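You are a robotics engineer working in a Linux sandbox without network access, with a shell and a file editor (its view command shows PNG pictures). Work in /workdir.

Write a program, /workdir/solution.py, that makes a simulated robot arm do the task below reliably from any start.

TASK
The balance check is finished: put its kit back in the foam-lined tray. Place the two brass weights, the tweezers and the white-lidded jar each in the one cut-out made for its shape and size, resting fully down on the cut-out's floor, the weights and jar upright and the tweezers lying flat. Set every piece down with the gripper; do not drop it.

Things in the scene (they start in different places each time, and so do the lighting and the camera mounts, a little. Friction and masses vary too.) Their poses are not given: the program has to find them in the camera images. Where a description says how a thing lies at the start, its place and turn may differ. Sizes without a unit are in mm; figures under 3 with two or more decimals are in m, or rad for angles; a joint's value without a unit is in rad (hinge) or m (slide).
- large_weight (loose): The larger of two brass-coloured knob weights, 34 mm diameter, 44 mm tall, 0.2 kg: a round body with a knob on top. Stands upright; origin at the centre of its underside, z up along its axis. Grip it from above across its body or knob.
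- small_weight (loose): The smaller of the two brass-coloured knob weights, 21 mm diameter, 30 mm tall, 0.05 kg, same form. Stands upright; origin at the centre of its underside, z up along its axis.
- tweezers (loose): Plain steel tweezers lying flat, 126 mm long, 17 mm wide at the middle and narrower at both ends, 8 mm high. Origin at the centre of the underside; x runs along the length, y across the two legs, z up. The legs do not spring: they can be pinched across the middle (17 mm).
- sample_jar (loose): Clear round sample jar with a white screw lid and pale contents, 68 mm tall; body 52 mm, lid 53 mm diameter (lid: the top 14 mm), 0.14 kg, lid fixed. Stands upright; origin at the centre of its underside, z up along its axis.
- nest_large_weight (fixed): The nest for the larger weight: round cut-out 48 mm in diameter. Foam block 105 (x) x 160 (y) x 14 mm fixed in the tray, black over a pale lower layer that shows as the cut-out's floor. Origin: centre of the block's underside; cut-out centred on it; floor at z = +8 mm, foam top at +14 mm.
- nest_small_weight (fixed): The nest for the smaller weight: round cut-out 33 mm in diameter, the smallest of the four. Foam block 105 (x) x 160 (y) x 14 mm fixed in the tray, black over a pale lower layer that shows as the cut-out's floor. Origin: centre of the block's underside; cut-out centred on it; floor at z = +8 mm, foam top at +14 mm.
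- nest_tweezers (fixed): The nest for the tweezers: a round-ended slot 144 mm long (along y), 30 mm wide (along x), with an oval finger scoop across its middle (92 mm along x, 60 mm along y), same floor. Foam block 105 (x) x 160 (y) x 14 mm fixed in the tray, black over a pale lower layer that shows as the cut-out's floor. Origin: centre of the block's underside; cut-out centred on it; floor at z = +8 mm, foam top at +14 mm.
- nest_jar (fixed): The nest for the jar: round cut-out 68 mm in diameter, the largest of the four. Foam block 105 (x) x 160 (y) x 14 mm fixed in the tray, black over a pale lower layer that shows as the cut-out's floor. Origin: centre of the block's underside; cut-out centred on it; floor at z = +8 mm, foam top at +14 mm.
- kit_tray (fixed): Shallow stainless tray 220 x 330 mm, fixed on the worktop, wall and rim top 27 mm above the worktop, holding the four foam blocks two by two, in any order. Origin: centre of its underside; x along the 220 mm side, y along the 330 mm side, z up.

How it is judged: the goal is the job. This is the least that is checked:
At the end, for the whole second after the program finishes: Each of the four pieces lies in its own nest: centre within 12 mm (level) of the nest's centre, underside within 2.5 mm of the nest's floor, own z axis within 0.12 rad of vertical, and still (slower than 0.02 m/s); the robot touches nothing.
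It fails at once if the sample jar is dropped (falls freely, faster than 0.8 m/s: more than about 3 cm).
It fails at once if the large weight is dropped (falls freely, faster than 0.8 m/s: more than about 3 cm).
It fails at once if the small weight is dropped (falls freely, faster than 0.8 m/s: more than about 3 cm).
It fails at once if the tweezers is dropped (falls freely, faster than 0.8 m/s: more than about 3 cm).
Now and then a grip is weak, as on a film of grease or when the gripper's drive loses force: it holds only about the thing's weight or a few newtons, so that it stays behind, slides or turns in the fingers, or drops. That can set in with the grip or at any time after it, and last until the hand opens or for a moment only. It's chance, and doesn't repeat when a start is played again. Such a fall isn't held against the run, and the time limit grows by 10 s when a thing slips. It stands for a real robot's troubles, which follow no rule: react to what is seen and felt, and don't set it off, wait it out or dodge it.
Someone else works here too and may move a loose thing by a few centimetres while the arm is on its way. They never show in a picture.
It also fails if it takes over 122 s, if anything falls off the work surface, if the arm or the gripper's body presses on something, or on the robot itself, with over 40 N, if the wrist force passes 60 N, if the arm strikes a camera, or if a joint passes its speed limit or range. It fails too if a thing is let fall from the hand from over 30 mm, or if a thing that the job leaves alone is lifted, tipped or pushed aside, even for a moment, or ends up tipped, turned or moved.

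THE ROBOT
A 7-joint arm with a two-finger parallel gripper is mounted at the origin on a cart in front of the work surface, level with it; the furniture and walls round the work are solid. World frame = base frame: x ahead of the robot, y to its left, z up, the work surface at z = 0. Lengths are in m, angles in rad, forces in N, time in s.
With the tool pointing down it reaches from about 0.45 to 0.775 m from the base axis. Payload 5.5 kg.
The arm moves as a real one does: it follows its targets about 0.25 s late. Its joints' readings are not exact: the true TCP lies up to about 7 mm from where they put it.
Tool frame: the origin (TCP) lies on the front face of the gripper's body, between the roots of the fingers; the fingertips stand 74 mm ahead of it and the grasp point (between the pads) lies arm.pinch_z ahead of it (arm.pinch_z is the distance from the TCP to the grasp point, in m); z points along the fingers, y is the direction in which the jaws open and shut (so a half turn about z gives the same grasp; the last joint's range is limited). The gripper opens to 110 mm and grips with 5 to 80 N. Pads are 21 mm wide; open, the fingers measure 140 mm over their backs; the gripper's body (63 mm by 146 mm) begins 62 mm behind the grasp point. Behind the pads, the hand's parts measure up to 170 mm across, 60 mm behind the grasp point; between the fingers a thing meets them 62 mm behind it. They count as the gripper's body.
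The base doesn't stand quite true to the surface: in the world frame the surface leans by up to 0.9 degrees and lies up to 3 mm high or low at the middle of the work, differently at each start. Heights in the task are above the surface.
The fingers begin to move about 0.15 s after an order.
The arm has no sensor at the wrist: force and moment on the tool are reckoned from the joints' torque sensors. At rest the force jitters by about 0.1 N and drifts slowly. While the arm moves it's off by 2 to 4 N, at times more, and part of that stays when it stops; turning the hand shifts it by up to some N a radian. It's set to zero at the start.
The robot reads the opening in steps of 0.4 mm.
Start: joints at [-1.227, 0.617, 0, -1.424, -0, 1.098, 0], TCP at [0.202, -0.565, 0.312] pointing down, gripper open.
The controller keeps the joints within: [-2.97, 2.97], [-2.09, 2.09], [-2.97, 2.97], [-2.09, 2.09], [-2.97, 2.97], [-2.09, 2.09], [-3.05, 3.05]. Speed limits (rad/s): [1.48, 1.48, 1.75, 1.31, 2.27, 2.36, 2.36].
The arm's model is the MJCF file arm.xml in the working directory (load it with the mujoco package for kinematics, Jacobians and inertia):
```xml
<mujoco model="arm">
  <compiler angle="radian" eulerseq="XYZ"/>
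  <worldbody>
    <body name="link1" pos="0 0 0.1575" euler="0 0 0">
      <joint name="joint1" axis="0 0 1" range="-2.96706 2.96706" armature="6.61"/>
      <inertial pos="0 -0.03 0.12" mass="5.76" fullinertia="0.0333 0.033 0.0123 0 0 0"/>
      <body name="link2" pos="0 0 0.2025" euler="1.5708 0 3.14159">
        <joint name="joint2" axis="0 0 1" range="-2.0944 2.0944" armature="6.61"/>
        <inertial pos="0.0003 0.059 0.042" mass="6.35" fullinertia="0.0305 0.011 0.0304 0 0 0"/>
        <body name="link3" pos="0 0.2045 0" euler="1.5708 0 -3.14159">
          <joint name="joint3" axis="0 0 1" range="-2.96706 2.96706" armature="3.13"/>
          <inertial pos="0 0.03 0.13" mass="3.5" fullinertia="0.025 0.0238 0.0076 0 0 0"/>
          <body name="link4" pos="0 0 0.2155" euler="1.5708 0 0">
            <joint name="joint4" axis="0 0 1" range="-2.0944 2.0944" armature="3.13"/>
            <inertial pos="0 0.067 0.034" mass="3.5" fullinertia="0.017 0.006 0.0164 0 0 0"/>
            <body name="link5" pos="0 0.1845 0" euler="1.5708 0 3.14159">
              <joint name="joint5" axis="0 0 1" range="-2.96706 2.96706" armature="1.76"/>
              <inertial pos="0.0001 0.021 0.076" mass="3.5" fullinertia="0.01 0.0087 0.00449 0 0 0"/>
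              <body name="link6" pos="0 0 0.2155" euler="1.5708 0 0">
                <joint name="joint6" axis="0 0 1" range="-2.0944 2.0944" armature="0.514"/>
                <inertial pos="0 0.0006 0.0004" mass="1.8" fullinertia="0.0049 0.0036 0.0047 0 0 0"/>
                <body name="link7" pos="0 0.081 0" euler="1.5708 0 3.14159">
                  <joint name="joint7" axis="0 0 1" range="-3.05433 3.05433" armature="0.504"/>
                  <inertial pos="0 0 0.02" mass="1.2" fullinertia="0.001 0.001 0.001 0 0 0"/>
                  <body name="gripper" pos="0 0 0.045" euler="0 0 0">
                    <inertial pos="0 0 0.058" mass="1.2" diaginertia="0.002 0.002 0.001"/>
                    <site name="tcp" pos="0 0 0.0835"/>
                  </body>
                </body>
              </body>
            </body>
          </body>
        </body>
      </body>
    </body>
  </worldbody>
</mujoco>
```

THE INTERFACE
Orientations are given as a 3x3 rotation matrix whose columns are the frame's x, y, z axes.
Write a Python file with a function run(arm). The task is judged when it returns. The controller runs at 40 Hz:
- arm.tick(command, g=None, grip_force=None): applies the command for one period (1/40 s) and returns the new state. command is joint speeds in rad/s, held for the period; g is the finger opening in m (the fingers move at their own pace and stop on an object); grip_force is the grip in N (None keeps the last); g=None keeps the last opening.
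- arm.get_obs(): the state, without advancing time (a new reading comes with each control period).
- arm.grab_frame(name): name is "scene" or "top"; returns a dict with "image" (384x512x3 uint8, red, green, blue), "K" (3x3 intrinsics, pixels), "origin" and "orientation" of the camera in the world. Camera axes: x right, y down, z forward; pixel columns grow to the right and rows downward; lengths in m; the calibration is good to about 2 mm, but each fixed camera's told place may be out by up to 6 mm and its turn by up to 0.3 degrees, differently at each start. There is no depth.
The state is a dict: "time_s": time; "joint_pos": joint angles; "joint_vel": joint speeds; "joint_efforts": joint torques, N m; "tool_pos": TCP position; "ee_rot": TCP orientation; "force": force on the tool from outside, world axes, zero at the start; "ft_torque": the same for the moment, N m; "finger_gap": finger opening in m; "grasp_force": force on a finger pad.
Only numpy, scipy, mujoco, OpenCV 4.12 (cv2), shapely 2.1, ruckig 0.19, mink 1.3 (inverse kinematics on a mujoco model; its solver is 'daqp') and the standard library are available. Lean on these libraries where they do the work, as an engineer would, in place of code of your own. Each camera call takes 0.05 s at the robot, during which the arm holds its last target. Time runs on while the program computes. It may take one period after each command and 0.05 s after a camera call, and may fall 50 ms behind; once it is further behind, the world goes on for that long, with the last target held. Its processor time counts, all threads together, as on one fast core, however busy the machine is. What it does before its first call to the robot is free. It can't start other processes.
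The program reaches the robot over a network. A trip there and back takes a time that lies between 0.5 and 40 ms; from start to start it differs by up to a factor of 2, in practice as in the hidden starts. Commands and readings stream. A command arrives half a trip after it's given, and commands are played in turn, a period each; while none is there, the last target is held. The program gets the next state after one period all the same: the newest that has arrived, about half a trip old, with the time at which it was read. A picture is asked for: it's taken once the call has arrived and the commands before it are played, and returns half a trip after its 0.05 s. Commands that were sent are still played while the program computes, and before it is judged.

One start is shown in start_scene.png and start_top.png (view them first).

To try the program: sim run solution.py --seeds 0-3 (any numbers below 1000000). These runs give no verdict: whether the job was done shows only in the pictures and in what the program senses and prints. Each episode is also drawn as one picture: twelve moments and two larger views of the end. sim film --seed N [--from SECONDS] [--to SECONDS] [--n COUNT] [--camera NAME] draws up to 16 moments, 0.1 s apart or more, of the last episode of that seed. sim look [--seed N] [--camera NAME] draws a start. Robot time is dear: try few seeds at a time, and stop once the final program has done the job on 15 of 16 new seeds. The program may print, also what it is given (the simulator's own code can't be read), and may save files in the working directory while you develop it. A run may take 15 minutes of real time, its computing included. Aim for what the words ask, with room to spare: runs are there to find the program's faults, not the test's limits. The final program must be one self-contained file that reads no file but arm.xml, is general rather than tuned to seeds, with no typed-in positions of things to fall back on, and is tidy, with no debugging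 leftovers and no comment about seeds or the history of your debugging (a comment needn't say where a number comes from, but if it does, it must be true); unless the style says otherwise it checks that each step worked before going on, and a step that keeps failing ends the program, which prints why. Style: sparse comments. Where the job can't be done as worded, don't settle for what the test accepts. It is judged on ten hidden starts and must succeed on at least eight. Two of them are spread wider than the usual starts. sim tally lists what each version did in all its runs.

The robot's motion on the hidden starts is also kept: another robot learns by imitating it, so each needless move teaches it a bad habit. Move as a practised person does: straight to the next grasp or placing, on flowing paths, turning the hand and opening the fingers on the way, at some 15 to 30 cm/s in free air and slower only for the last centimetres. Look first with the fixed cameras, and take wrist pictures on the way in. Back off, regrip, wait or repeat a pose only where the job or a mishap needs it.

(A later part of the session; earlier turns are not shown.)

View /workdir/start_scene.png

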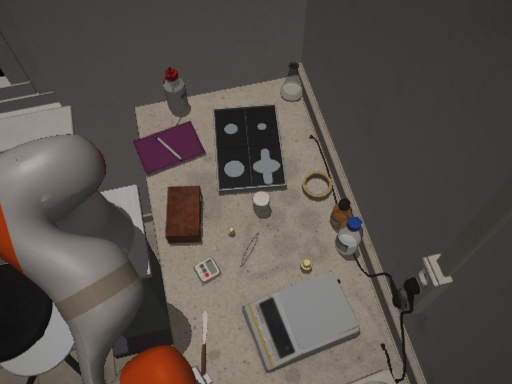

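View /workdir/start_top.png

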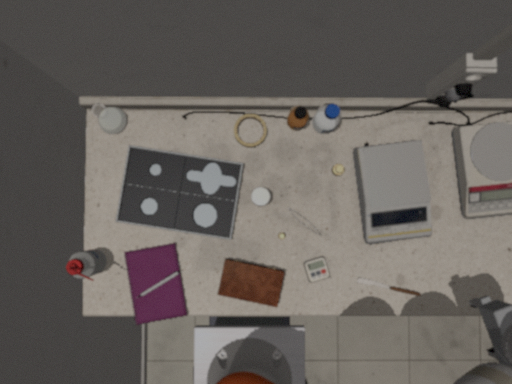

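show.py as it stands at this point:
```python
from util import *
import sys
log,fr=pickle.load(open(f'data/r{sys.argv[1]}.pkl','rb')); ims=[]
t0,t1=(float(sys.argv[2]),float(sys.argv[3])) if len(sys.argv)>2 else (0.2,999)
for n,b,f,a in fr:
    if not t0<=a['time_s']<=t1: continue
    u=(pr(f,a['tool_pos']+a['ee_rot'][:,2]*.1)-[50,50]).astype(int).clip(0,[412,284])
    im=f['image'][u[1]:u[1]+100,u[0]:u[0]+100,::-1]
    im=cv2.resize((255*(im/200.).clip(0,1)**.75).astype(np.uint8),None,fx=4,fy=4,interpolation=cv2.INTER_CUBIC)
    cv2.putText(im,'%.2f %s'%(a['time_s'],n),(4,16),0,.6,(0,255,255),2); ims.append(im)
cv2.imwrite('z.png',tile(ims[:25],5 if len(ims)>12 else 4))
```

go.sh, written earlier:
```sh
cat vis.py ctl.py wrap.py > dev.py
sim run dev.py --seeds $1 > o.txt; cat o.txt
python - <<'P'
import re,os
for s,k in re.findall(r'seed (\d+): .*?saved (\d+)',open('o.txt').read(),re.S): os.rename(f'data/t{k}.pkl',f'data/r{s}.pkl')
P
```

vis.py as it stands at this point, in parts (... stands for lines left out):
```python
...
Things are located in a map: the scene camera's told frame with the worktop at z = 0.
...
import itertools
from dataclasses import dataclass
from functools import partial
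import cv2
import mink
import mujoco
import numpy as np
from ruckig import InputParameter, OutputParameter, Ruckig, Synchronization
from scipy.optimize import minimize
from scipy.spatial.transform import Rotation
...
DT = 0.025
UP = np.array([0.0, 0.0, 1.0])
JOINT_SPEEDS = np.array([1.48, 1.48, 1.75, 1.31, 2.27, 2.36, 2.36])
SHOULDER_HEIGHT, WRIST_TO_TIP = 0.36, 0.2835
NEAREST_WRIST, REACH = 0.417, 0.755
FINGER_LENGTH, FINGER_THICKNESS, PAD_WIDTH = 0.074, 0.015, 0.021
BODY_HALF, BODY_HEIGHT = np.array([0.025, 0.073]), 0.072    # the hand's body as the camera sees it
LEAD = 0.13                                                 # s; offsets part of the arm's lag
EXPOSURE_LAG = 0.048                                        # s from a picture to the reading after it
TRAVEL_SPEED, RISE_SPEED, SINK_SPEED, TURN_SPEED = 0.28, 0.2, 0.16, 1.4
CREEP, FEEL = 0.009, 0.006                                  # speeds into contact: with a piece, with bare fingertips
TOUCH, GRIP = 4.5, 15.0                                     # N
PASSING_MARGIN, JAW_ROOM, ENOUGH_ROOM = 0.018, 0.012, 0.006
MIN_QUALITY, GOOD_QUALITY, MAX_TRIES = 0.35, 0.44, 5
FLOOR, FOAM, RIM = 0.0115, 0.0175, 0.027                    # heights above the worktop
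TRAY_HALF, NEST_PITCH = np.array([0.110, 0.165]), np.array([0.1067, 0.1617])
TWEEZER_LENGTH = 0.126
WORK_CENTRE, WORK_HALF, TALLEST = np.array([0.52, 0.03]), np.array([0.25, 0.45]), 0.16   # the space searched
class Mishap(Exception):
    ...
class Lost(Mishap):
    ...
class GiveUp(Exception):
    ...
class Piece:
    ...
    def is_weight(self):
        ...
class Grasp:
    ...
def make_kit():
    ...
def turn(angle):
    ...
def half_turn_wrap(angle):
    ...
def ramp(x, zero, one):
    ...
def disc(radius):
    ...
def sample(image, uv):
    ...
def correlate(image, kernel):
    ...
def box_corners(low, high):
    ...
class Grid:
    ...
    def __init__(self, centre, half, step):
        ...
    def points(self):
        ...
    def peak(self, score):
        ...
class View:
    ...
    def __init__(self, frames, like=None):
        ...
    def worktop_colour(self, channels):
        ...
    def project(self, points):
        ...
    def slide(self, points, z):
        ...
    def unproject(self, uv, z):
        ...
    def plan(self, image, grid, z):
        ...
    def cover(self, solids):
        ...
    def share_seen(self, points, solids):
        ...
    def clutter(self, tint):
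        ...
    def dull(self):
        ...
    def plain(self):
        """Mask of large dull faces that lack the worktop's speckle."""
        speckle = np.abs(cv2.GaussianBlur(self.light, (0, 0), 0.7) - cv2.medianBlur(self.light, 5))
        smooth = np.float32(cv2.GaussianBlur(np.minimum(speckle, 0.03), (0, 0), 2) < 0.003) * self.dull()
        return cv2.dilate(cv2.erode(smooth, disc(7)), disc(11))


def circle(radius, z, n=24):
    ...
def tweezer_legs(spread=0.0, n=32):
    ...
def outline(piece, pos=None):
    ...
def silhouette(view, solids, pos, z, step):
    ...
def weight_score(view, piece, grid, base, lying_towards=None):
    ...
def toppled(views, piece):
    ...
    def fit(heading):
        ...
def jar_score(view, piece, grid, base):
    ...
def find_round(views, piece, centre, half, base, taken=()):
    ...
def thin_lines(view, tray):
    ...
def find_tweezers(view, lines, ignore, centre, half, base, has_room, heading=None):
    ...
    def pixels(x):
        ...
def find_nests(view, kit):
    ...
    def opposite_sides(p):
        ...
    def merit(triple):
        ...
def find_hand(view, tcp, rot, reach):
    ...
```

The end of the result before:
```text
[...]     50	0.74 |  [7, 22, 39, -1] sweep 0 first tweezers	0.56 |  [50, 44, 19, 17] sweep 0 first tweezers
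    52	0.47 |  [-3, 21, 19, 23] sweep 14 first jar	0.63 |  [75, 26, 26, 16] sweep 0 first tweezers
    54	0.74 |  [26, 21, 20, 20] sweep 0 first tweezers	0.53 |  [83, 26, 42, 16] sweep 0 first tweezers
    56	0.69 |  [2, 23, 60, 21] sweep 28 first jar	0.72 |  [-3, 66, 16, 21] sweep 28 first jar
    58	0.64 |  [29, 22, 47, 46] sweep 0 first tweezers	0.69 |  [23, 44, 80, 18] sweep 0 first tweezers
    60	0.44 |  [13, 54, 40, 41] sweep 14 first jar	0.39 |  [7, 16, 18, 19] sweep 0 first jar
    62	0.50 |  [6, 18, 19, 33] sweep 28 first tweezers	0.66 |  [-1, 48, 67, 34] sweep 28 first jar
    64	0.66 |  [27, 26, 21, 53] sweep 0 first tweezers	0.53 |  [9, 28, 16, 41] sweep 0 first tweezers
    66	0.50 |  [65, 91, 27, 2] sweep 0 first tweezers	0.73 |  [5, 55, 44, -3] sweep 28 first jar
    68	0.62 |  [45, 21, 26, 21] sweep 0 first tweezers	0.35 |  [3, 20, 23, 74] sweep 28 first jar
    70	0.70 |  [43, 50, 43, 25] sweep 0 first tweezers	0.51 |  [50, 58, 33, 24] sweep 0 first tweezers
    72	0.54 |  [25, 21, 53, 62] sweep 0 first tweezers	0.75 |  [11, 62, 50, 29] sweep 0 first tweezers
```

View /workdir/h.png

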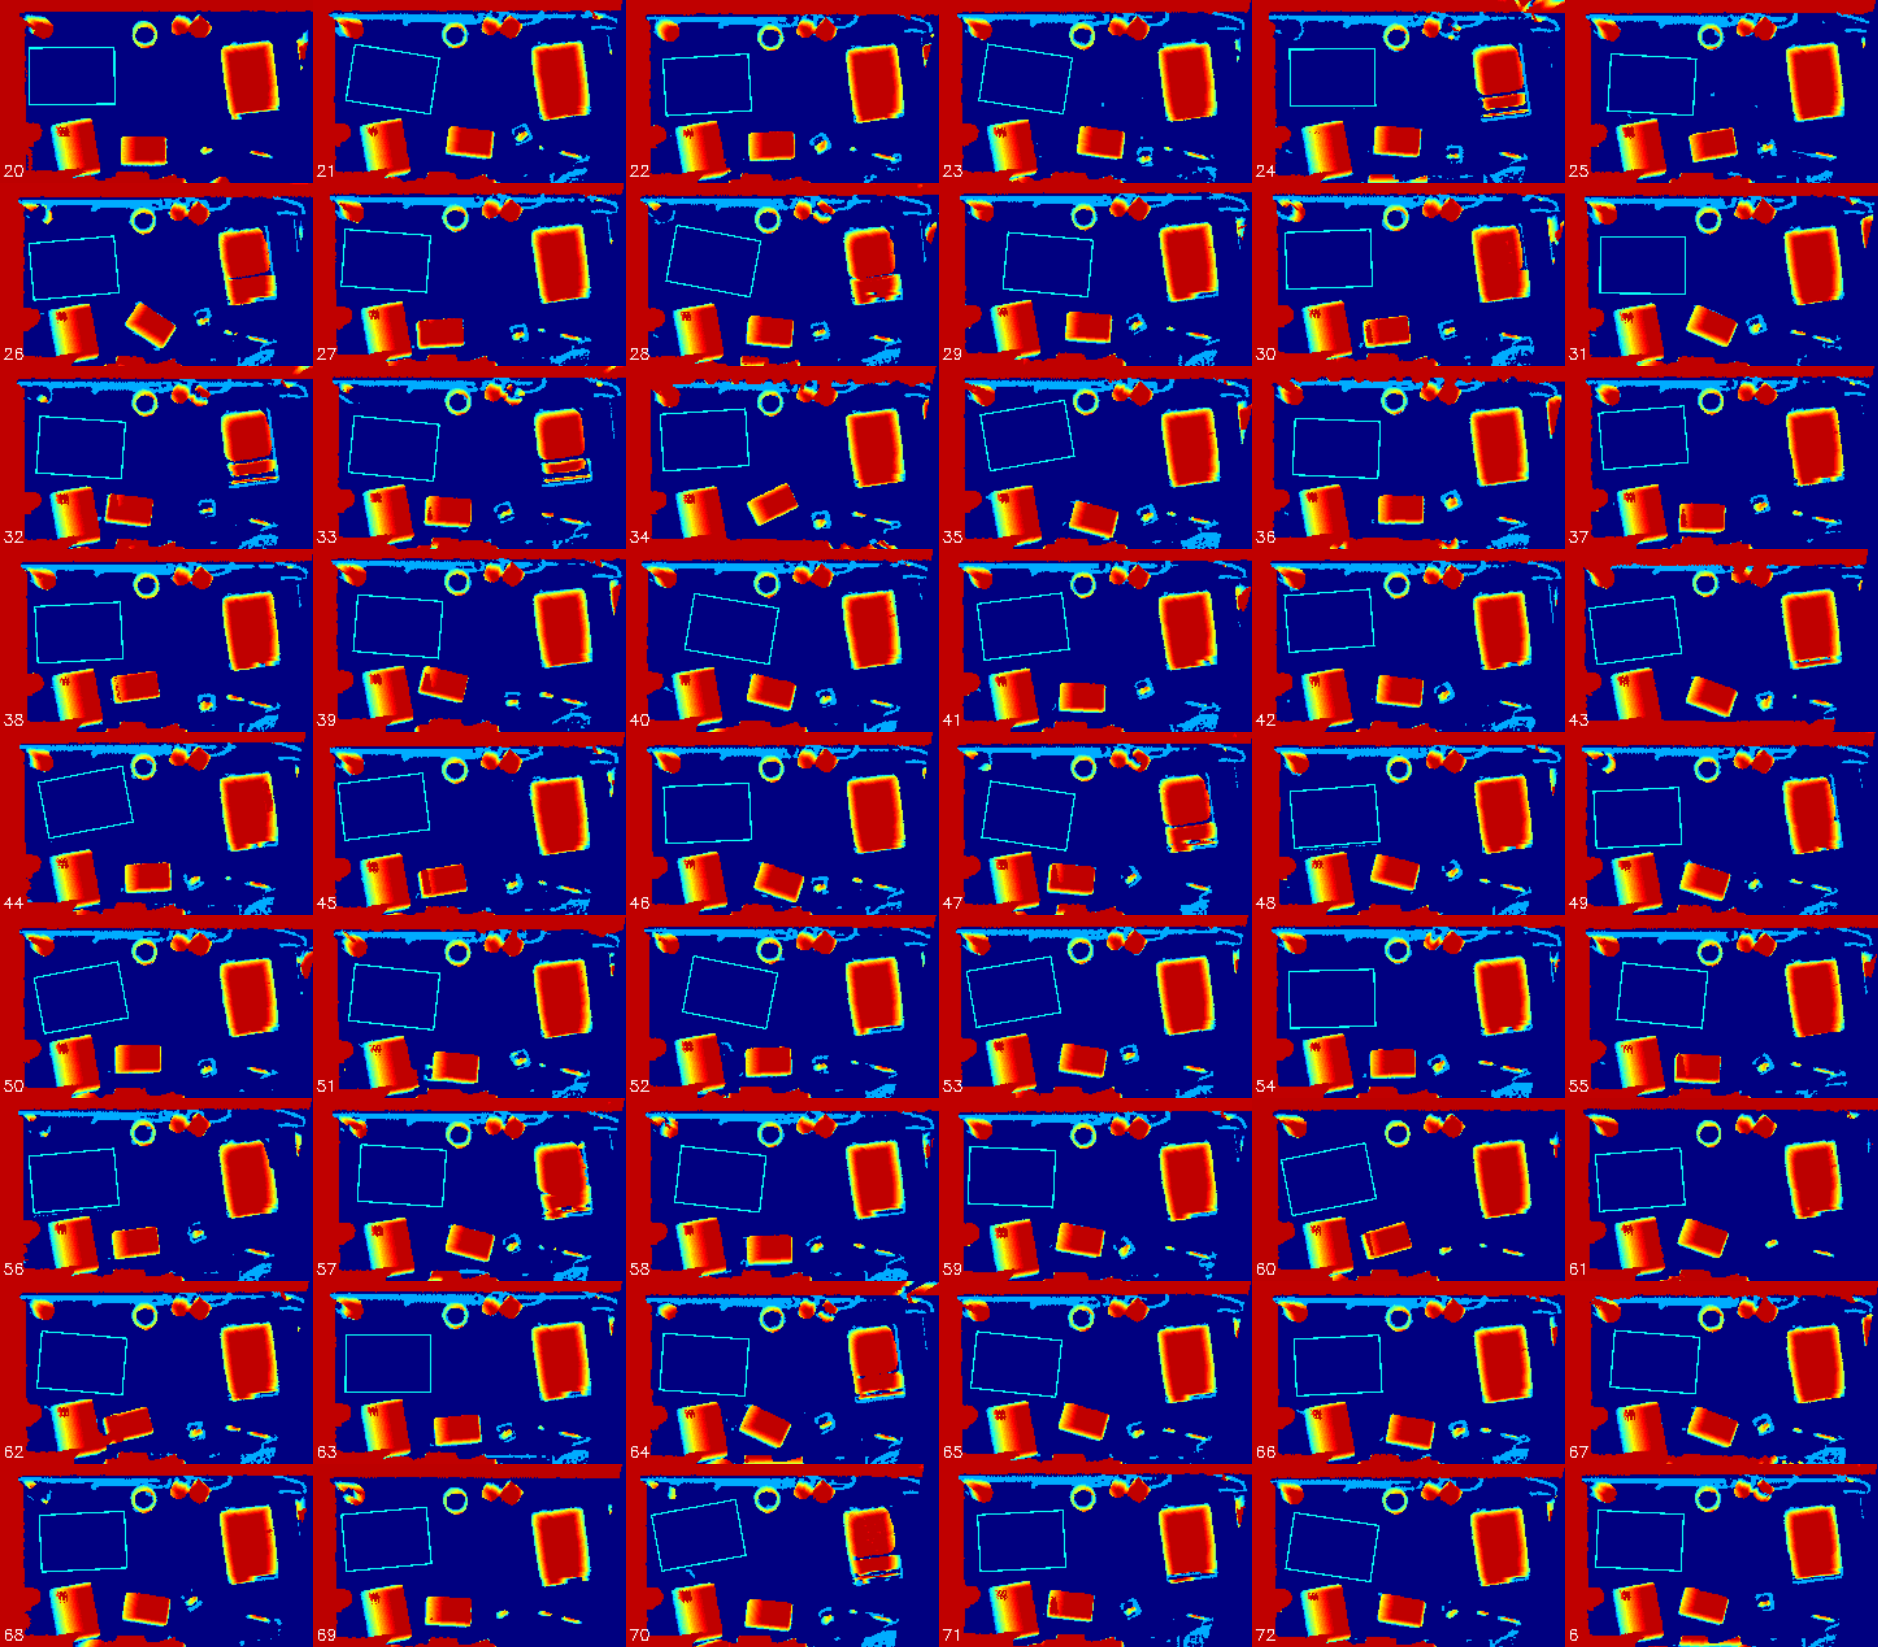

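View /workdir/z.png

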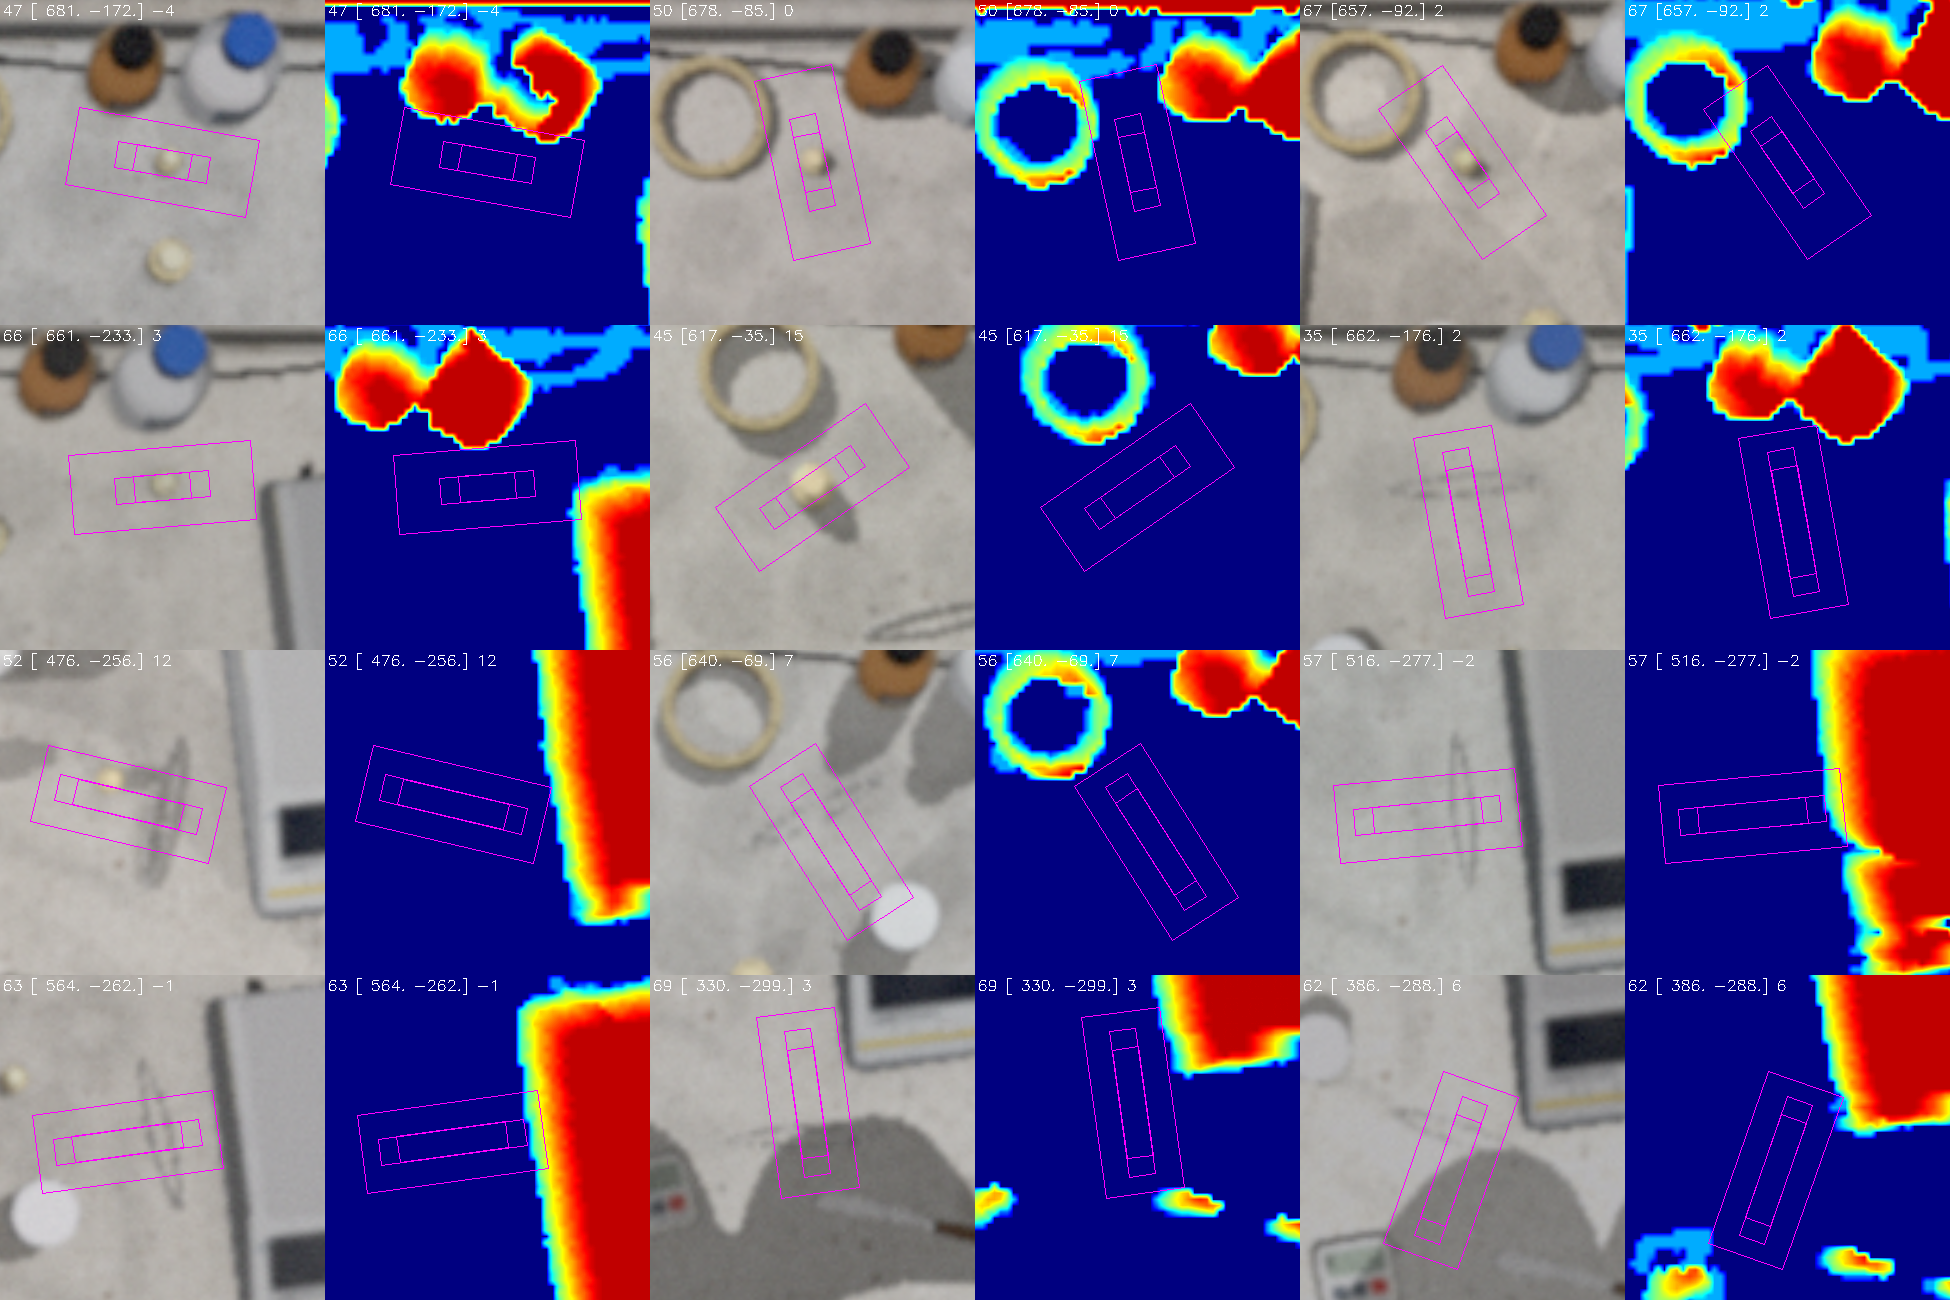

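```bash
cd /workdir; sed -i 's/disc(7)), disc(11))/disc(7)), disc(10))/' vis.py; bash go.sh 33,47,57,69
```

```text
seed 33: ran (34.94 s, 0.49 s of it while the program computed)
  peaks (forces smoothed over 0.04 s; joint_speed as a share of its limit): {'wrist_N': 26.89, 'joint_speed': 0.81}; upsets: ['sample_jar was moved 18 mm at 12.1 s']
  printed:
    0.00 spot [428.  21.   0.] -0.57 q 0.66
    0.00 approach tweezers [428.  21.   0.] [1. 0. 0.] [0. 0. 2.] room 0.022 look 0.100
    5.22   touch push 23.4 dz -2.1 v 0.006 tipz 1.9
    9.83   touch push 6.9 dz -2.2 v 0.009 tipz 13.2
    10.07 approach jar [ 489. -224.    0.] [-0.23  0.    0.  ] [ 0.  0. 28.] room 0.023 look 0.136
    12.72   relook jar [19.7  2.8  0. ] 0.000 q 0.75 tipz 0.138
    12.72 approach jar [ 509. -221.    0.] [-0.49  0.    0.  ] [ 0.  0. 28.] room 0.021 look 0.141
    14.43   check tweezers scene [-0.9  1.1] -0.031 q 0.58 True
    18.02   touch push 11.0 dz 0.7 v 0.009 tipz 41.1
    18.27 approach large weight [514. -60.   0.] [-0.36  0.    0.  ] [ 0.  0. 11.] room 0.145 look 0.086
    20.69   check jar top [-0.  1.] -1.469 q 1.05 True
    22.34   aim [-1.  -1.4] q 0.81
    23.47   touch push 14.9 dz 0.0 v 0.009 tipz 23.4
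    23.72 approach small weight [ 566. -203.   -0.] [-0.36  0.    0.  ] [ 0.  0. 10.] room 0.056 look 0.073
    26.52   check large weight top [0.1 0.5] -1.469 q 0.50 True
    29.18   aim [-0.4  1. ] q 0.81
    30.33   touch push 8.3 dz 1.2 v 0.009 tipz 22.5
    31.31   check small weight scene [0.2 0.1] -1.469 q 0.76 True
    All four pieces are in their cut-outs.
    31.31 DONE
    TOP jar [-0.8 -0.3] 1.10
    TOP large weight [-0.1  0.2] 0.51
    TOP small weight [-1.1 -1.1] 0.43
    saved 3630878
seed 47: ran (49.57 s, 0.63 s of it while the program computed)
  peaks (forces smoothed over 0.04 s; joint_speed as a share of its limit): {'wrist_N': 22.09, 'joint_speed': 0.82}
  printed:
    0.00 spot [ 453. -231.    0.] -0.43 q 0.67
    0.00 approach tweezers [ 453. -231.    0.] [1.14 0.   0.  ] [0. 0. 2.] room 0.020 look 0.140
    2.48   relook tweezers [ 6.5 -1.1  0. ] -0.076 q 0.20 tipz 0.137
    5.03   touch push 16.7 dz -2.1 v 0.006 tipz 1.9
    8.88   touch push 6.7 dz -3.1 v 0.009 tipz 12.4
    9.14 approach jar [493. -55.   0.] [-0.16  0.    0.  ] [ 0.  0. 28.] room 0.089 look 0.109
    14.77   touch push 6.1 dz 0.9 v 0.009 tipz 38.6
    14.90   check tweezers scene [-1.7 -2.4] -0.009 q 0.58 True
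    15.03 approach large weight [ 601. -172.    0.] [-0.16  0.    0.  ] [ 0.  0. 11.] room 0.023 look 0.085
    18.38   check jar top [-0.2 -0.3] -1.415 q 1.05 True
    20.86   aim [-0.7 -0.3] q 0.85
    22.16   touch push 12.7 dz 0.6 v 0.009 tipz 21.1
    22.43 approach small weight [ 681. -172.   -0.] [1.42 0.   0.  ] [ 0.  0. 10.] room -0.006 look 0.146
    40.82   check large weight top [1.1 1. ] -1.415 q 0.71 True
    43.73   aim [ 0.4 -1.4] q 0.77
    45.50   touch push 6.0 dz -1.4 v 0.009 tipz 19.5
    46.49   check small weight scene [-1.9 -2.4] -1.415 q 0.80 True
    All four pieces are in their cut-outs.
    46.49 DONE
    TOP jar [-0.5 -1. ] 1.04
    TOP large weight [0.9 0.8] 0.70
    TOP small weight [-1.8 -4.8] 0.38
    saved 3669978
seed 57: ran (39.47 s, 0.95 s of it while the program computed)
  peaks (forces smoothed over 0.04 s; joint_speed as a share of its limit): {'wrist_N': 12.62, 'joint_speed': 0.76}
  printed:
    0.00 spot [ 516. -277.    0.] 0.09 q 0.72
    0.00 approach jar [513. -36.   0.] [0.08 0.   0.  ] [ 0.  0. 28.] room 0.066 look 0.110
    7.07   touch push 9.0 dz -5.0 v 0.009 tipz 36.5
    7.32 approach large weight [ 663. -109.    0.] [0.87 0.   0.  ] [ 0.  0. 11.] room 0.016 look 0.162
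    11.40   touch push 8.1 dz -10.0 v 0.006 tipz 4.3
    11.95   check jar top [-0.3  0.5] -1.502 q 1.10 True
    14.86   aim [ 0.6 -2. ] q 0.84
    15.63   touch push 4.5 dz 7.0 v 0.009 tipz 26.4
    15.88 approach small weight [ 351. -261.   -0.] [0.47 0.   0.  ] [ 0.  0. 10.] room 0.021 look 0.086
    19.52   check large weight scene [0.2 5.9] -1.502 q 0.82 True
    20.0 s: no firm grip on the small weight
    19.99 approach small weight [ 350. -260.   -0.] [0.47 0.   0.  ] [ 0.  0. 10.] room 0.021 look 0.086
    20.59   relook small weight [-2.5 -1.5  0. ] 0.000 q 0.83 tipz 0.079
    22.0 s: no firm grip on the small weight
    22.02 approach small weight [ 348. -262.   -0.] [0.47 0.   0.  ] [ 0.  0. 10.] room 0.021 look 0.086
    22.62   relook small weight [-2.2 -0.9  0. ] 0.000 q 0.82 tipz 0.079
    24.1 s: no firm grip on the small weight
    26.57 survey small weight [ 344. -264.   -0.] 0.00 q 0.82
    26.57 approach small weight [ 344. -264.   -0.] [0.47 0.   0.  ] [ 0.  0. 10.] room 0.021 look 0.086
    30.6 s: no firm grip on the small weight
    33.07 survey small weight [ 342. -265.   -0.] 0.00 q 0.81
    33.07 approach small weight [ 342. -265.   -0.] [0.47 0.   0.  ] [ 0.  0. 10.] room 0.021 look 0.086
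    37.1 s: no firm grip on the small weight
    37.08 , in grip
        raise Mishap(f"no firm grip on the {piece.name}")
    program.Mishap: no firm grip on the small weight
    
    During handling of the above exception, another exception occurred:
    
    Traceback (most recent call last):
      File "/workdir/dev.py", line 1229, in run2
        job=Job(w); job.run(); LOG('DONE')
                    ~~~~~~~^^
      File "/workdir/dev.py", line 1193, in run
        self.put_away(piece)
        ~~~~~~~~~~~~~^^^^^^^
      File "/workdir/dev.py", line 1187, in put_away
        self.count_try(piece, mishap)
        ~~~~~~~~~~~~~~^^^^^^^^^^^^^^^
      File "/workdir/dev.py", line 1177, in count_try
        raise GiveUp(f"{reason}, on try {piece.tries}")
    program.GiveUp: no firm grip on the small weight, on try 5
    
    TOP jar [-0.3  0.6] 1.12
    TOP large weight [0.2 5.3] 0.71
    TOP small weight [-55.5 -48. ] 0.00
    saved 3593165
seed 69: ran (42.38 s, 1.23 s of it while the program computed)
  peaks (forces smoothed over 0.04 s; joint_speed as a share of its limit): {'wrist_N': 22.55, 'joint_speed': 0.72}; upsets: ['sample_jar was moved 24 mm at 2.6 s']
  printed:
    0.00 spot [ 330. -299.    0.] -1.54 q 0.35
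    0.00 approach jar [567.  14.   0.] [-0.05  0.    0.  ] [ 0.  0. 28.] room 0.020 look 0.110
    3.44   relook jar [23.9  6.6  0. ] 0.000 q 0.36 tipz 0.107
    3.44 approach jar [591.  21.   0.] [0.47 0.   0.  ] [ 0.  0. 28.] room 0.018 look 0.165
    4.22   relook jar [-0.8 -2.9  0. ] 0.000 q 0.75 tipz 0.169
    9.45   touch push 6.6 dz 4.0 v 0.009 tipz 45.5
    9.58 spot [ 330. -300.    0.] -1.52 q 0.42
    11.15 spot [ 330. -300.    0.] -1.52 q 0.43
    11.15 approach large weight [ 600. -200.    0.] [-0.18  0.    0.  ] [ 0.  0. 11.] room 0.023 look 0.086
    15.69   touch push 9.7 dz -11.4 v 0.006 tipz 1.6
    16.20   check jar scene [0.4 0.7] 1.480 q 1.05 True
    19.07   aim [-1.5 -0.6] q 0.84
    20.57   touch push 7.1 dz 3.3 v 0.009 tipz 27.8
    20.70   relook tweezers [-0.  -0.2  0. ] -0.000 q 0.43 tipz 0.028
    20.82 approach small weight [527. -93.  -0.] [-0.18  0.    0.  ] [ 0.  0. 10.] room 1.000 look 0.072
    23.96   check large weight top [0.8 3.4] 1.480 q 0.84 True
    25.74   aim [-1.9 -0.5] q 0.83
    26.94   touch push 13.9 dz 2.1 v 0.009 tipz 25.5
    27.07   relook tweezers [-0.1  0.1  0. ] 0.003 q 0.43 tipz 0.026
    27.19 approach tweezers [ 330. -300.    0.] [0.15 0.   0.  ] [28.  4.  2.] room 0.004 look 0.140
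    29.81   relook tweezers [0.3 0.2 0. ] -0.007 q 0.39 tipz 0.142
    32.88   touch push 17.2 dz -6.2 v 0.006 tipz -2.6
    33.04   check small weight scene [1. 3.] 1.480 q 0.81 True
    37.79   touch push 5.9 dz 1.1 v 0.009 tipz 18.6
    39.00   check tweezers scene [-1.7 -0.3] -0.033 q 0.54 True
    All four pieces are in their cut-outs.
    39.00 DONE
    TOP jar [-0.  -0.2] 1.04
    TOP large weight [0.6 3.9] 0.83
    TOP small weight [0.5 0.4] 0.50
    saved 3498511
seed 33 drawn, picture: /workdir/pics/film_105_33.png
seed 47 drawn, picture: /workdir/pics/film_105_47.png
seed 57 drawn, picture: /workdir/pics/film_105_57.png
seed 69 drawn, picture: /workdir/pics/film_105_69.png
4 run
```

```bash
cd /workdir; sed -n '/seed 57: /,/seed 69: /p' o.txt | head -60; cat tr.py; python tr.py 57 14.8 16.0 2; python tr.py 57 19.0 20.2 2; python show.py 57 14 25
```

View /workdir/z.png

```text
seed 57: ran (39.47 s, 0.95 s of it while the program computed)
  peaks (forces smoothed over 0.04 s; joint_speed as a share of its limit): {'wrist_N': 12.62, 'joint_speed': 0.76}
  printed:
    0.00 spot [ 516. -277.    0.] 0.09 q 0.72
    0.00 approach jar [513. -36.   0.] [0.08 0.   0.  ] [ 0.  0. 28.] room 0.066 look 0.110
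    3.18   hand [510. -45. 188.] d [-7.7 -6.1] v 0.16
    3.18   relook jar [-0.6  0.8  0. ] 0.000 q 0.82 tipz 0.107
    3.92   hand [520. -31. 105.] d [-7.  -6.5] v 0.00
    4.09   grip gap 50.7 f 14.9
    4.09 stow held [ 0.4 -0.4 28. ] aside -0.4 yaw -0.05 room 0.089
    5.52   hand [605. 123. 152.] d [-5.4 -8.8] v 0.12
    7.07   touch push 9.0 dz -5.0 v 0.009 tipz 36.5
    7.19   hand [607. 133. 110.] d [-5.3 -8.8] v 0.00
    7.19   relook tweezers [ 0.1 -0.   0. ] 0.000 q 0.71 tipz 0.037
    7.19   relook large weight [-0.1  0.2  0. ] 0.000 q 0.84 tipz 0.037
    7.19   relook small weight [-0.1  0.1 -0. ] 0.000 q 0.82 tipz 0.037
    7.32 approach large weight [ 663. -109.    0.] [0.87 0.   0.  ] [ 0.  0. 11.] room 0.016 look 0.162
    9.05   hand [666. -89. 241.] d [-6.3 -5.3] v 0.12
    9.05   relook large weight [-0.1 -0.2  0. ] 0.000 q 0.84 tipz 0.165
    11.40   touch push 8.1 dz -10.0 v 0.006 tipz 4.3
    11.90   hand [ 669. -105.   88.] d [-7.5 -7.4] v 0.00
    11.95   check jar top [-0.3  0.5] -1.502 q 1.10 True
    12.07   grip gap 33.3 f 15.0
    12.07 stow held [-0.2 -0.3 11. ] aside -0.0 yaw 0.08 room 0.017
    14.86   hand [515. 300. 133.] d [ -3.7 -10.5] v 0.14
    14.86   aim [ 0.6 -2. ] q 0.84
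    15.63   touch push 4.5 dz 7.0 v 0.009 tipz 26.4
    15.76   hand [510. 309. 100.] d [ -4.1 -10.7] v 0.00
    15.76   relook tweezers [ 0.1 -0.   0. ] 0.002 q 0.71 tipz 0.027
    15.76   relook small weight [ 0.  -0.1  0. ] 0.000 q 0.82 tipz 0.027
    15.88 approach small weight [ 351. -261.   -0.] [0.47 0.   0.  ] [ 0.  0. 10.] room 0.021 look 0.086
    18.88   hand [ 363. -253.  163.] d [-8.3 -2.4] v 0.16
    18.88   relook small weight [-0.1  0.1  0. ] 0.000 q 0.83 tipz 0.082
    19.52   hand [ 359. -261.   96.] d [-8.8 -2.6] v 0.00
    19.52   check large weight scene [0.2 5.9] -1.502 q 0.82 True
    19.69   grip gap 16.3 f 14.4
    19.82   hand [ 359. -261.   95.] d [-8.9 -2.6] v 0.00
    19.82   relook tweezers [-1.2 -0.   0. ] -0.001 q 0.65 tipz 0.021
    20.0 s: no firm grip on the small weight
    19.99 approach small weight [ 350. -260.   -0.] [0.47 0.   0.  ] [ 0.  0. 10.] room 0.021 look 0.086
    20.59   hand [ 360. -262.  146.] d [-8.4 -2.7] v 0.10
    20.59   relook small weight [-2.5 -1.5  0. ] 0.000 q 0.83 tipz 0.079
    21.55   hand [ 357. -263.   96.] d [-8.8 -2.5] v 0.00
    21.73   grip gap 16.3 f 14.5
    21.85   hand [ 357. -263.   95.] d [-8.7 -2.5] v 0.00
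    21.85   relook tweezers [-0.1  0.1  0. ] -0.004 q 0.65 tipz 0.021
    22.0 s: no firm grip on the small weight
    22.02 approach small weight [ 348. -262.   -0.] [0.47 0.   0.  ] [ 0.  0. 10.] room 0.021 look 0.086
    22.62   hand [ 357. -263.  146.] d [-8.6 -2.8] v 0.10
    22.62   relook small weight [-2.2 -0.9  0. ] 0.000 q 0.82 tipz 0.079
    23.58   hand [ 355. -264.   96.] d [-8.7 -2.4] v 0.00
    23.76   grip gap 16.3 f 14.4
    23.88   hand [ 355. -264.   95.] d [-8.7 -2.3] v 0.00
    23.88   relook tweezers [-0.2 -0.   0. ] -0.000 q 0.64 tipz 0.021
    24.1 s: no firm grip on the small weight
    26.57 survey small weight [ 344. -264.   -0.] 0.00 q 0.82
    26.57 approach small weight [ 344. -264.   -0.] [0.47 0.   0.  ] [ 0.  0. 10.] room 0.021 look 0.086
    29.43   hand [ 354. -265.  164.] d [-8.6 -2.5] v 0.16
    29.43   relook small weight [-0.3 -0.1  0. ] 0.000 q 0.83 tipz 0.083
    30.06   hand [ 353. -265.   96.] d [-8.7 -2.4] v 0.00
from util import *
import sys
log,fr=pickle.load(open(f'data/r{sys.argv[1]}.pkl','rb'))
for c,g,o in log[::int(sys.argv[4]) if len(sys.argv)>4 else 1]:
    if float(sys.argv[2])<=o['time_s']<=float(sys.argv[3]): print('%.3f'%o['time_s'],np.round((o['tool_pos']+.074*o['ee_rot'][:,2])*1e3,2),np.round(o['force'],1),'%.1f %.1f'%(o['finger_gap']*1e3,o['grasp_force']),g)
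14.800 [514.96 299.8   60.74] [0.8 1.6 0.4] 33.3 15.0 0.0
14.908 [512.24 304.77  45.38] [ 0.2  1.4 -2.5] 33.3 15.0 0.0
14.958 [511.62 305.69  40.06] [ 0.1  0.3 -1.9] 33.3 15.0 0.0
15.008 [511.22 306.11  35.86] [ 0.4 -0.4 -2.9] 33.3 15.0 0.0
15.058 [510.94 306.45  33.03] [-0.3 -1.5 -2. ] 33.3 15.0 0.0
15.108 [510.64 307.    31.36] [ 0.3 -1.3 -1.5] 33.3 15.0 0.0
15.158 [510.32 307.66  30.45] [-0.1 -1.2 -0.6] 33.3 15.0 0.0
15.208 [510.09 308.14  29.87] [0.8 0.4 0.2] 33.3 15.0 0.0
15.258 [509.98 308.38  29.43] [1.6 0.3 0.1] 33.3 15.0 0.0
15.308 [509.92 308.49  29.04] [0.5 0.3 0.7] 33.3 15.0 0.0
15.358 [509.89 308.55  28.66] [1.1 0.  1. ] 33.3 15.0 0.0
15.408 [509.87 308.59  28.27] [ 1.6 -0.1  0.4] 33.3 15.0 0.0
15.458 [509.86 308.6   27.87] [ 0.4 -0.9  0. ] 33.3 15.0 0.0
15.508 [509.85 308.61  27.46] [ 0.8 -0.4 -0.2] 33.3 15.0 0.0
15.558 [509.84 308.61  27.04] [ 1.2 -0.9 -0.8] 33.3 15.0 0.0
15.608 [509.84 308.62  26.61] [ 0.9 -0.8  0.9] 33.3 15.0 0.0
15.658 [509.89 308.61  26.27] [-1.6 -2.7 12.4] 33.3 15.0 0.047
15.708 [509.93 308.64  26.36] [-1.1 -1.2  5.1] 33.3 15.0 0.047
15.808 [509.9  308.67  26.57] [-0.2 -1.   0.5] 36.2 0.0 0.047
15.858 [509.9  308.65  26.65] [ 0.1 -1.  -0.3] 43.1 0.0 0.047
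15.983 [509.9  308.65  26.75] [-0.1 -0.7 -0.5] 46.7 0.0 0.047
19.033 [ 360.16 -259.6    61.89] [ 0.9 -0.9  0.6] 44.9 0.0 0.045
19.083 [ 359.98 -260.08   55.11] [ 1.7 -1.4  1.7] 44.9 0.0 0.045
19.133 [ 359.83 -260.57   48.11] [ 0.1 -2.3  1.7] 44.9 0.0 0.045
19.183 [ 359.69 -260.92   41.13] [ 0.9 -0.5  0.3] 44.9 0.0 0.045
19.233 [ 359.55 -261.05   34.69] [ 1.6 -1.3  1. ] 44.9 0.0 0.045
19.283 [ 359.41 -261.06   29.41] [ 1.6 -0.  -0.6] 44.9 0.0 0.045
19.333 [ 359.3  -261.04   25.7 ] [ 0.7 -1.1  1.6] 44.9 0.0 0.045
19.383 [ 359.2  -261.01   23.39] [ 1.2 -1.4 -0.6] 44.9 0.0 0.045
19.433 [ 359.15 -260.98   22.1 ] [ 0.4 -1.2  0.9] 44.9 0.0 0.0
19.542 [ 359.12 -260.98   21.  ] [ 1.4 -1.5  0.6] 44.5 0.0 0.0
19.592 [ 359.11 -260.98   20.81] [ 1.4 -1.8  1.1] 33.3 0.0 0.0
19.642 [ 359.12 -260.98   20.7 ] [-0.8 -2.1  2.3] 16.7 15.9 0.0
19.692 [ 359.1  -260.97   20.64] [ 0.6 -1.6  0.8] 16.3 14.4 0.0
19.742 [ 359.09 -260.97   20.61] [ 0.3 -1.4  1.6] 16.3 14.5 0.045
19.892 [ 359.09 -260.97   20.58] [ 0.3 -1.3  0.5] 25.3 0.0 0.045
19.942 [ 359.09 -260.96   20.57] [ 0.4 -1.   0.8] 37.6 0.0 0.045
19.992 [ 359.09 -260.96   20.57] [ 0.6 -0.9  0.7] 42.4 0.0 0.045
20.042 [ 359.09 -260.96   20.57] [ 0.5 -0.9  0.6] 44.2 0.0 0.045
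20.092 [ 359.06 -260.94   20.65] [ 0.8 -0.6  0.4] 44.5 0.0 0.045
20.142 [ 359.05 -260.94   21.15] [ 0.7 -0.9 -0.3] 44.9 0.0 0.045
20.192 [ 359.02 -260.91   22.61] [ 0.7 -1.2  0.4] 44.9 0.0 0.045
```

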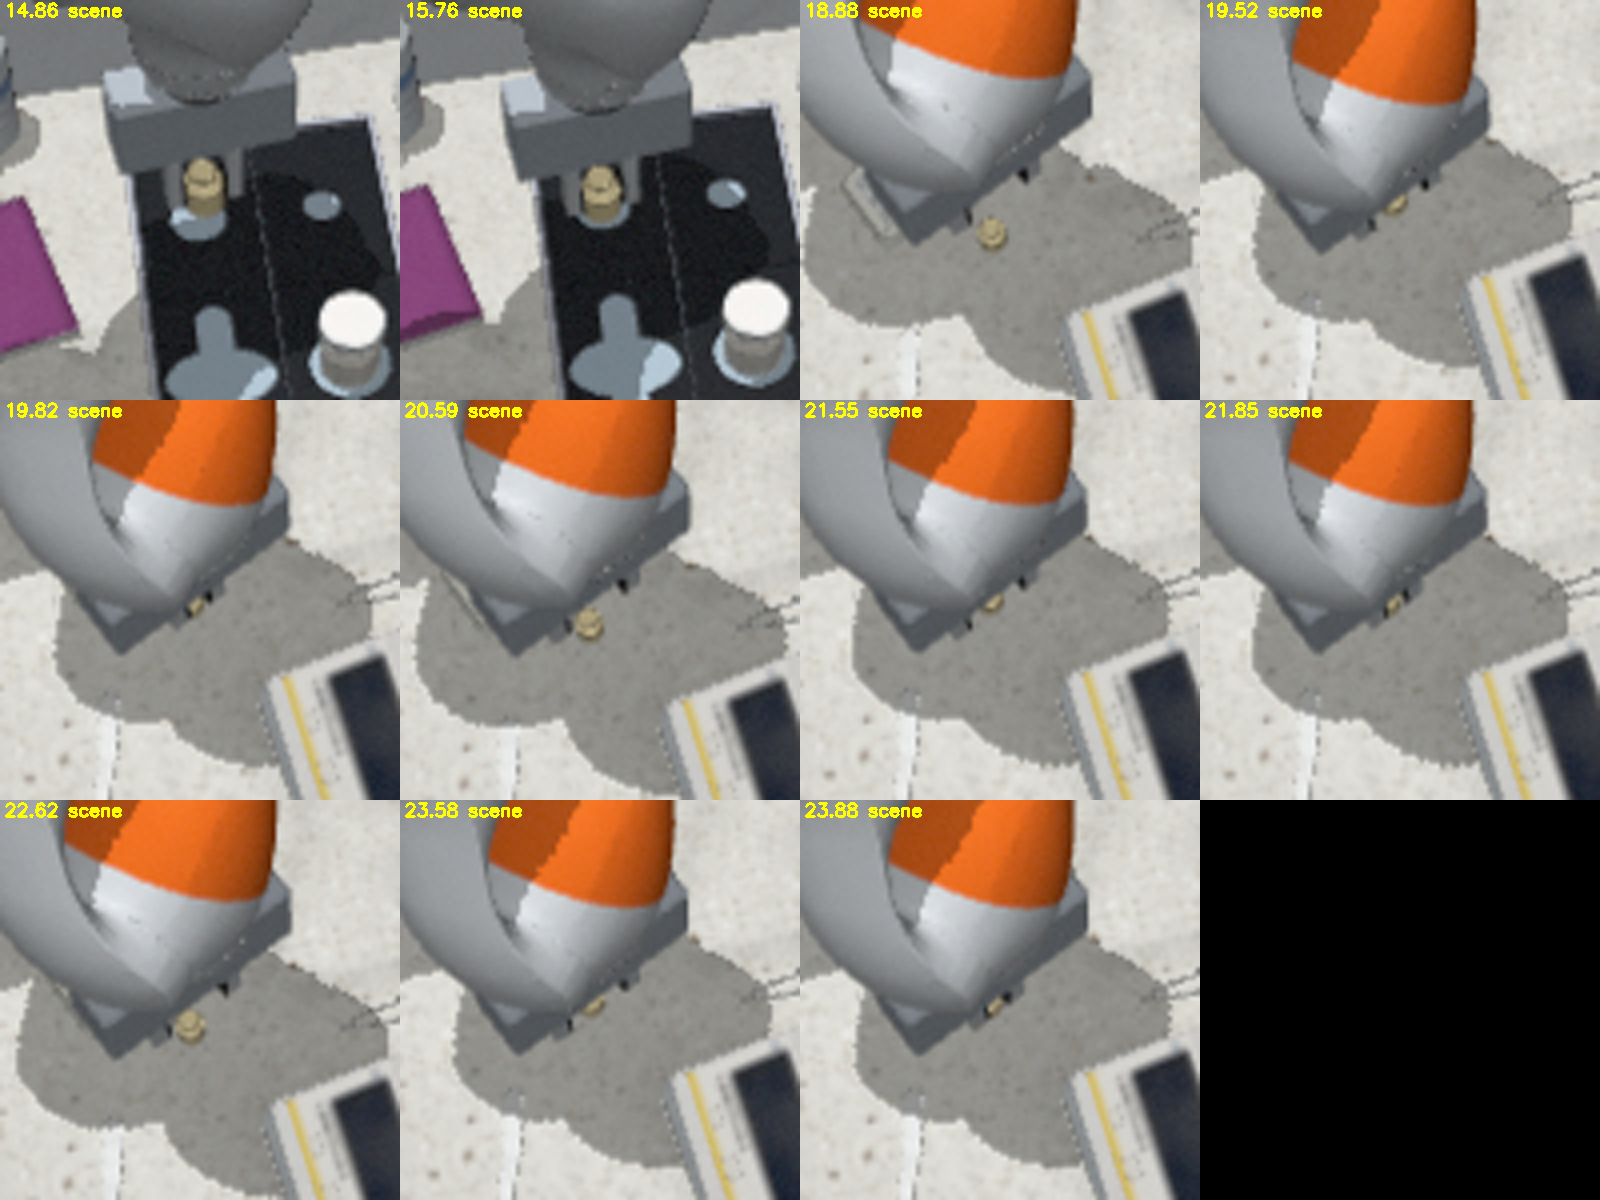

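```bash
cd /workdir; python tr.py 57 3.7 4.6 2; python tr.py 57 5.9 7.3 2; echo; sed -n '/seed 69: /,$p' o.txt | grep -e touch -e held;  python tr.py 69 8.9 9.6 2
```

```text
3.708 [519.73 -31.86  36.95] [ 0.2 -1.2 -1.2] 76.0 0.0 0.076
3.758 [520.06 -31.39  33.95] [ 0.4 -1.5 -0.7] 76.0 0.0 0.076
3.808 [520.22 -31.14  32.19] [ 0.3 -1.8 -0.9] 76.0 0.0 0.0
3.858 [520.32 -31.01  31.23] [ 0.6 -2.2  0.7] 76.0 0.0 0.0
3.967 [520.43 -30.89  30.38] [ 1.7 -2.   1. ] 71.3 0.0 0.0
4.017 [520.45 -30.86  30.22] [ 1.5 -1.6  1.2] 56.1 0.0 0.0
4.067 [520.46 -30.85  30.13] [ 1.  -1.4  2.8] 50.7 14.9 0.0
4.117 [520.48 -30.85  30.11] [ 0.4 -1.4  4.3] 50.7 14.9 0.0
4.167 [520.48 -30.85  30.12] [ 0.6 -1.5  3.4] 50.7 14.9 0.0
4.217 [520.43 -30.84  30.3 ] [ 0.9 -0.4 -0.7] 50.7 14.9 0.0
4.267 [520.37 -30.82  31.15] [ 2.1 -0.  -1. ] 50.7 13.9 0.0
4.317 [520.31 -30.81  33.28] [ 1.7  0.4 -2.4] 51.0 13.7 0.0
4.367 [520.32 -30.81  37.05] [ 1.4 -0.3 -2.4] 51.0 13.6 0.0
4.417 [520.39 -30.81  42.43] [ 1.1  0.1 -3.3] 51.0 13.6 0.0
4.467 [520.54 -30.81  49.02] [ 0.7 -1.1 -2.6] 51.0 13.6 0.0
4.517 [520.79 -30.66  56.24] [-0.5 -1.1 -2.2] 51.0 13.6 0.0
4.567 [521.29 -29.99  63.4 ] [ 0.3 -1.7 -0.7] 51.0 13.6 0.0
5.917 [607.2  132.45  47.11] [ 1.  -0.2  0.3] 51.0 13.6 0.0
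5.967 [607.18 132.51  46.41] [ 0.2 -1.1  0.4] 51.0 13.6 0.0
6.017 [607.17 132.54  45.84] [ 0.8 -0.4  1.1] 51.0 13.6 0.0
6.067 [607.16 132.56  45.34] [ 0.9 -0.6  0.6] 51.0 13.6 0.0
6.117 [607.15 132.57  44.87] [ 0.3 -1.3  0.6] 51.0 13.6 0.0
6.167 [607.15 132.57  44.42] [ 0.9 -0.8  1. ] 51.0 13.6 0.0
6.217 [607.14 132.58  43.97] [ 0.3 -0.4  1.2] 51.0 13.6 0.0
6.267 [607.14 132.58  43.54] [ 0.1 -1.1  2.1] 51.0 13.3 0.0
6.317 [607.2  132.59  43.14] [ 0.  -1.1  3.4] 50.7 13.5 0.0
6.367 [607.24 132.6   42.73] [ 1.  -0.8  3.3] 50.7 13.6 0.0
6.417 [607.19 132.59  42.25] [ 0.8 -0.8  0.9] 50.3 13.6 0.0
6.467 [607.14 132.58  41.76] [ 1.6 -0.8  0.9] 50.3 13.6 0.0
6.517 [607.13 132.58  41.3 ] [ 1.7 -0.4  0.2] 50.3 13.6 0.0
6.567 [607.15 132.59  40.86] [ 1.  -0.2  1.2] 50.3 13.5 0.0
6.617 [607.18 132.59  40.44] [ 0.1 -1.3  0.9] 50.3 13.5 0.0
6.667 [607.19 132.59  40.  ] [ 0.5 -1.2  1.2] 50.3 13.5 0.0
6.717 [607.2  132.6   39.56] [ 0.9 -0.8  1.6] 50.3 13.5 0.0
6.767 [607.21 132.61  39.13] [ 0.4 -1.2  2.9] 50.3 13.5 0.0
6.817 [607.22 132.61  38.68] [ 0.7 -0.   3.5] 50.3 13.6 0.0
6.867 [607.24 132.61  38.25] [ 1.1 -0.1  3.8] 50.3 13.6 0.0
6.917 [607.24 132.62  37.81] [ 0.5 -0.1  3.8] 50.3 13.6 0.0
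6.967 [607.24 132.61  37.35] [ 0.5 -0.   4.3] 50.3 13.6 0.0
7.017 [607.24 132.61  36.9 ] [1.1 0.1 4.2] 50.3 13.6 0.0
7.067 [607.24 132.61  36.46] [-1.1  0.1 12.4] 50.3 15.0 0.0
7.117 [607.45 132.64  36.37] [-1.5  0.3 18.2] 50.3 15.1 0.065
7.267 [607.21 132.6   36.62] [-0.9  0.7  2.6] 57.9 0.0 0.065

    5.65 stow held [-0.7  0.5 28. ] aside 0.7 yaw -0.05 room 0.011
    9.45   touch push 6.6 dz 4.0 v 0.009 tipz 45.5
    15.69   touch push 9.7 dz -11.4 v 0.006 tipz 1.6
    16.38 stow held [-0.7 -0.1 11. ] aside -0.2 yaw -0.18 room 0.013
    20.57   touch push 7.1 dz 3.3 v 0.009 tipz 27.8
    24.08 stow held [-0.3  0.2 10. ] aside 0.1 yaw -0.18 room 0.019
    26.94   touch push 13.9 dz 2.1 v 0.009 tipz 25.5
    32.88   touch push 17.2 dz -6.2 v 0.006 tipz -2.6
    33.34 stow held [-0.5 -1.   1.9] aside -0.9 yaw 0.09 room 0.023
    37.79   touch push 5.9 dz 1.1 v 0.009 tipz 18.6
8.925 [615.4  354.38  50.16] [-0.7 -1.1 -1.4] 51.4 14.9 0.0
8.975 [615.4  354.38  49.71] [-0.8 -0.4 -1.9] 51.4 14.9 0.0
9.025 [615.39 354.38  49.26] [ 0.2  0.2 -2.3] 51.4 14.9 0.0
9.075 [615.39 354.38  48.81] [-0.8  0.8 -2. ] 51.4 14.9 0.0
9.125 [615.39 354.38  48.36] [-0.3  0.7 -1.8] 51.4 14.9 0.0
9.175 [615.39 354.38  47.91] [-0.5  0.8 -2.2] 51.4 14.9 0.0
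9.225 [615.39 354.38  47.46] [-0.9  0.7 -2. ] 51.4 14.9 0.0
9.275 [615.39 354.38  47.01] [-0.8  1.2 -2. ] 51.4 14.9 0.0
9.325 [615.39 354.38  46.56] [-0.4 -0.1 -2.2] 51.4 14.9 0.0
9.375 [615.39 354.38  46.11] [-0.  -1.  -2.6] 51.4 14.9 0.0
9.425 [615.41 354.38  45.69] [-0.3 -1.2  2. ] 51.4 14.9 0.0
9.475 [615.53 354.42  45.44] [-1.7 -2.3  8.3] 51.4 14.9 0.065
9.525 [615.57 354.45  45.52] [-1.7 -0.8  1.8] 51.4 15.0 0.065
```

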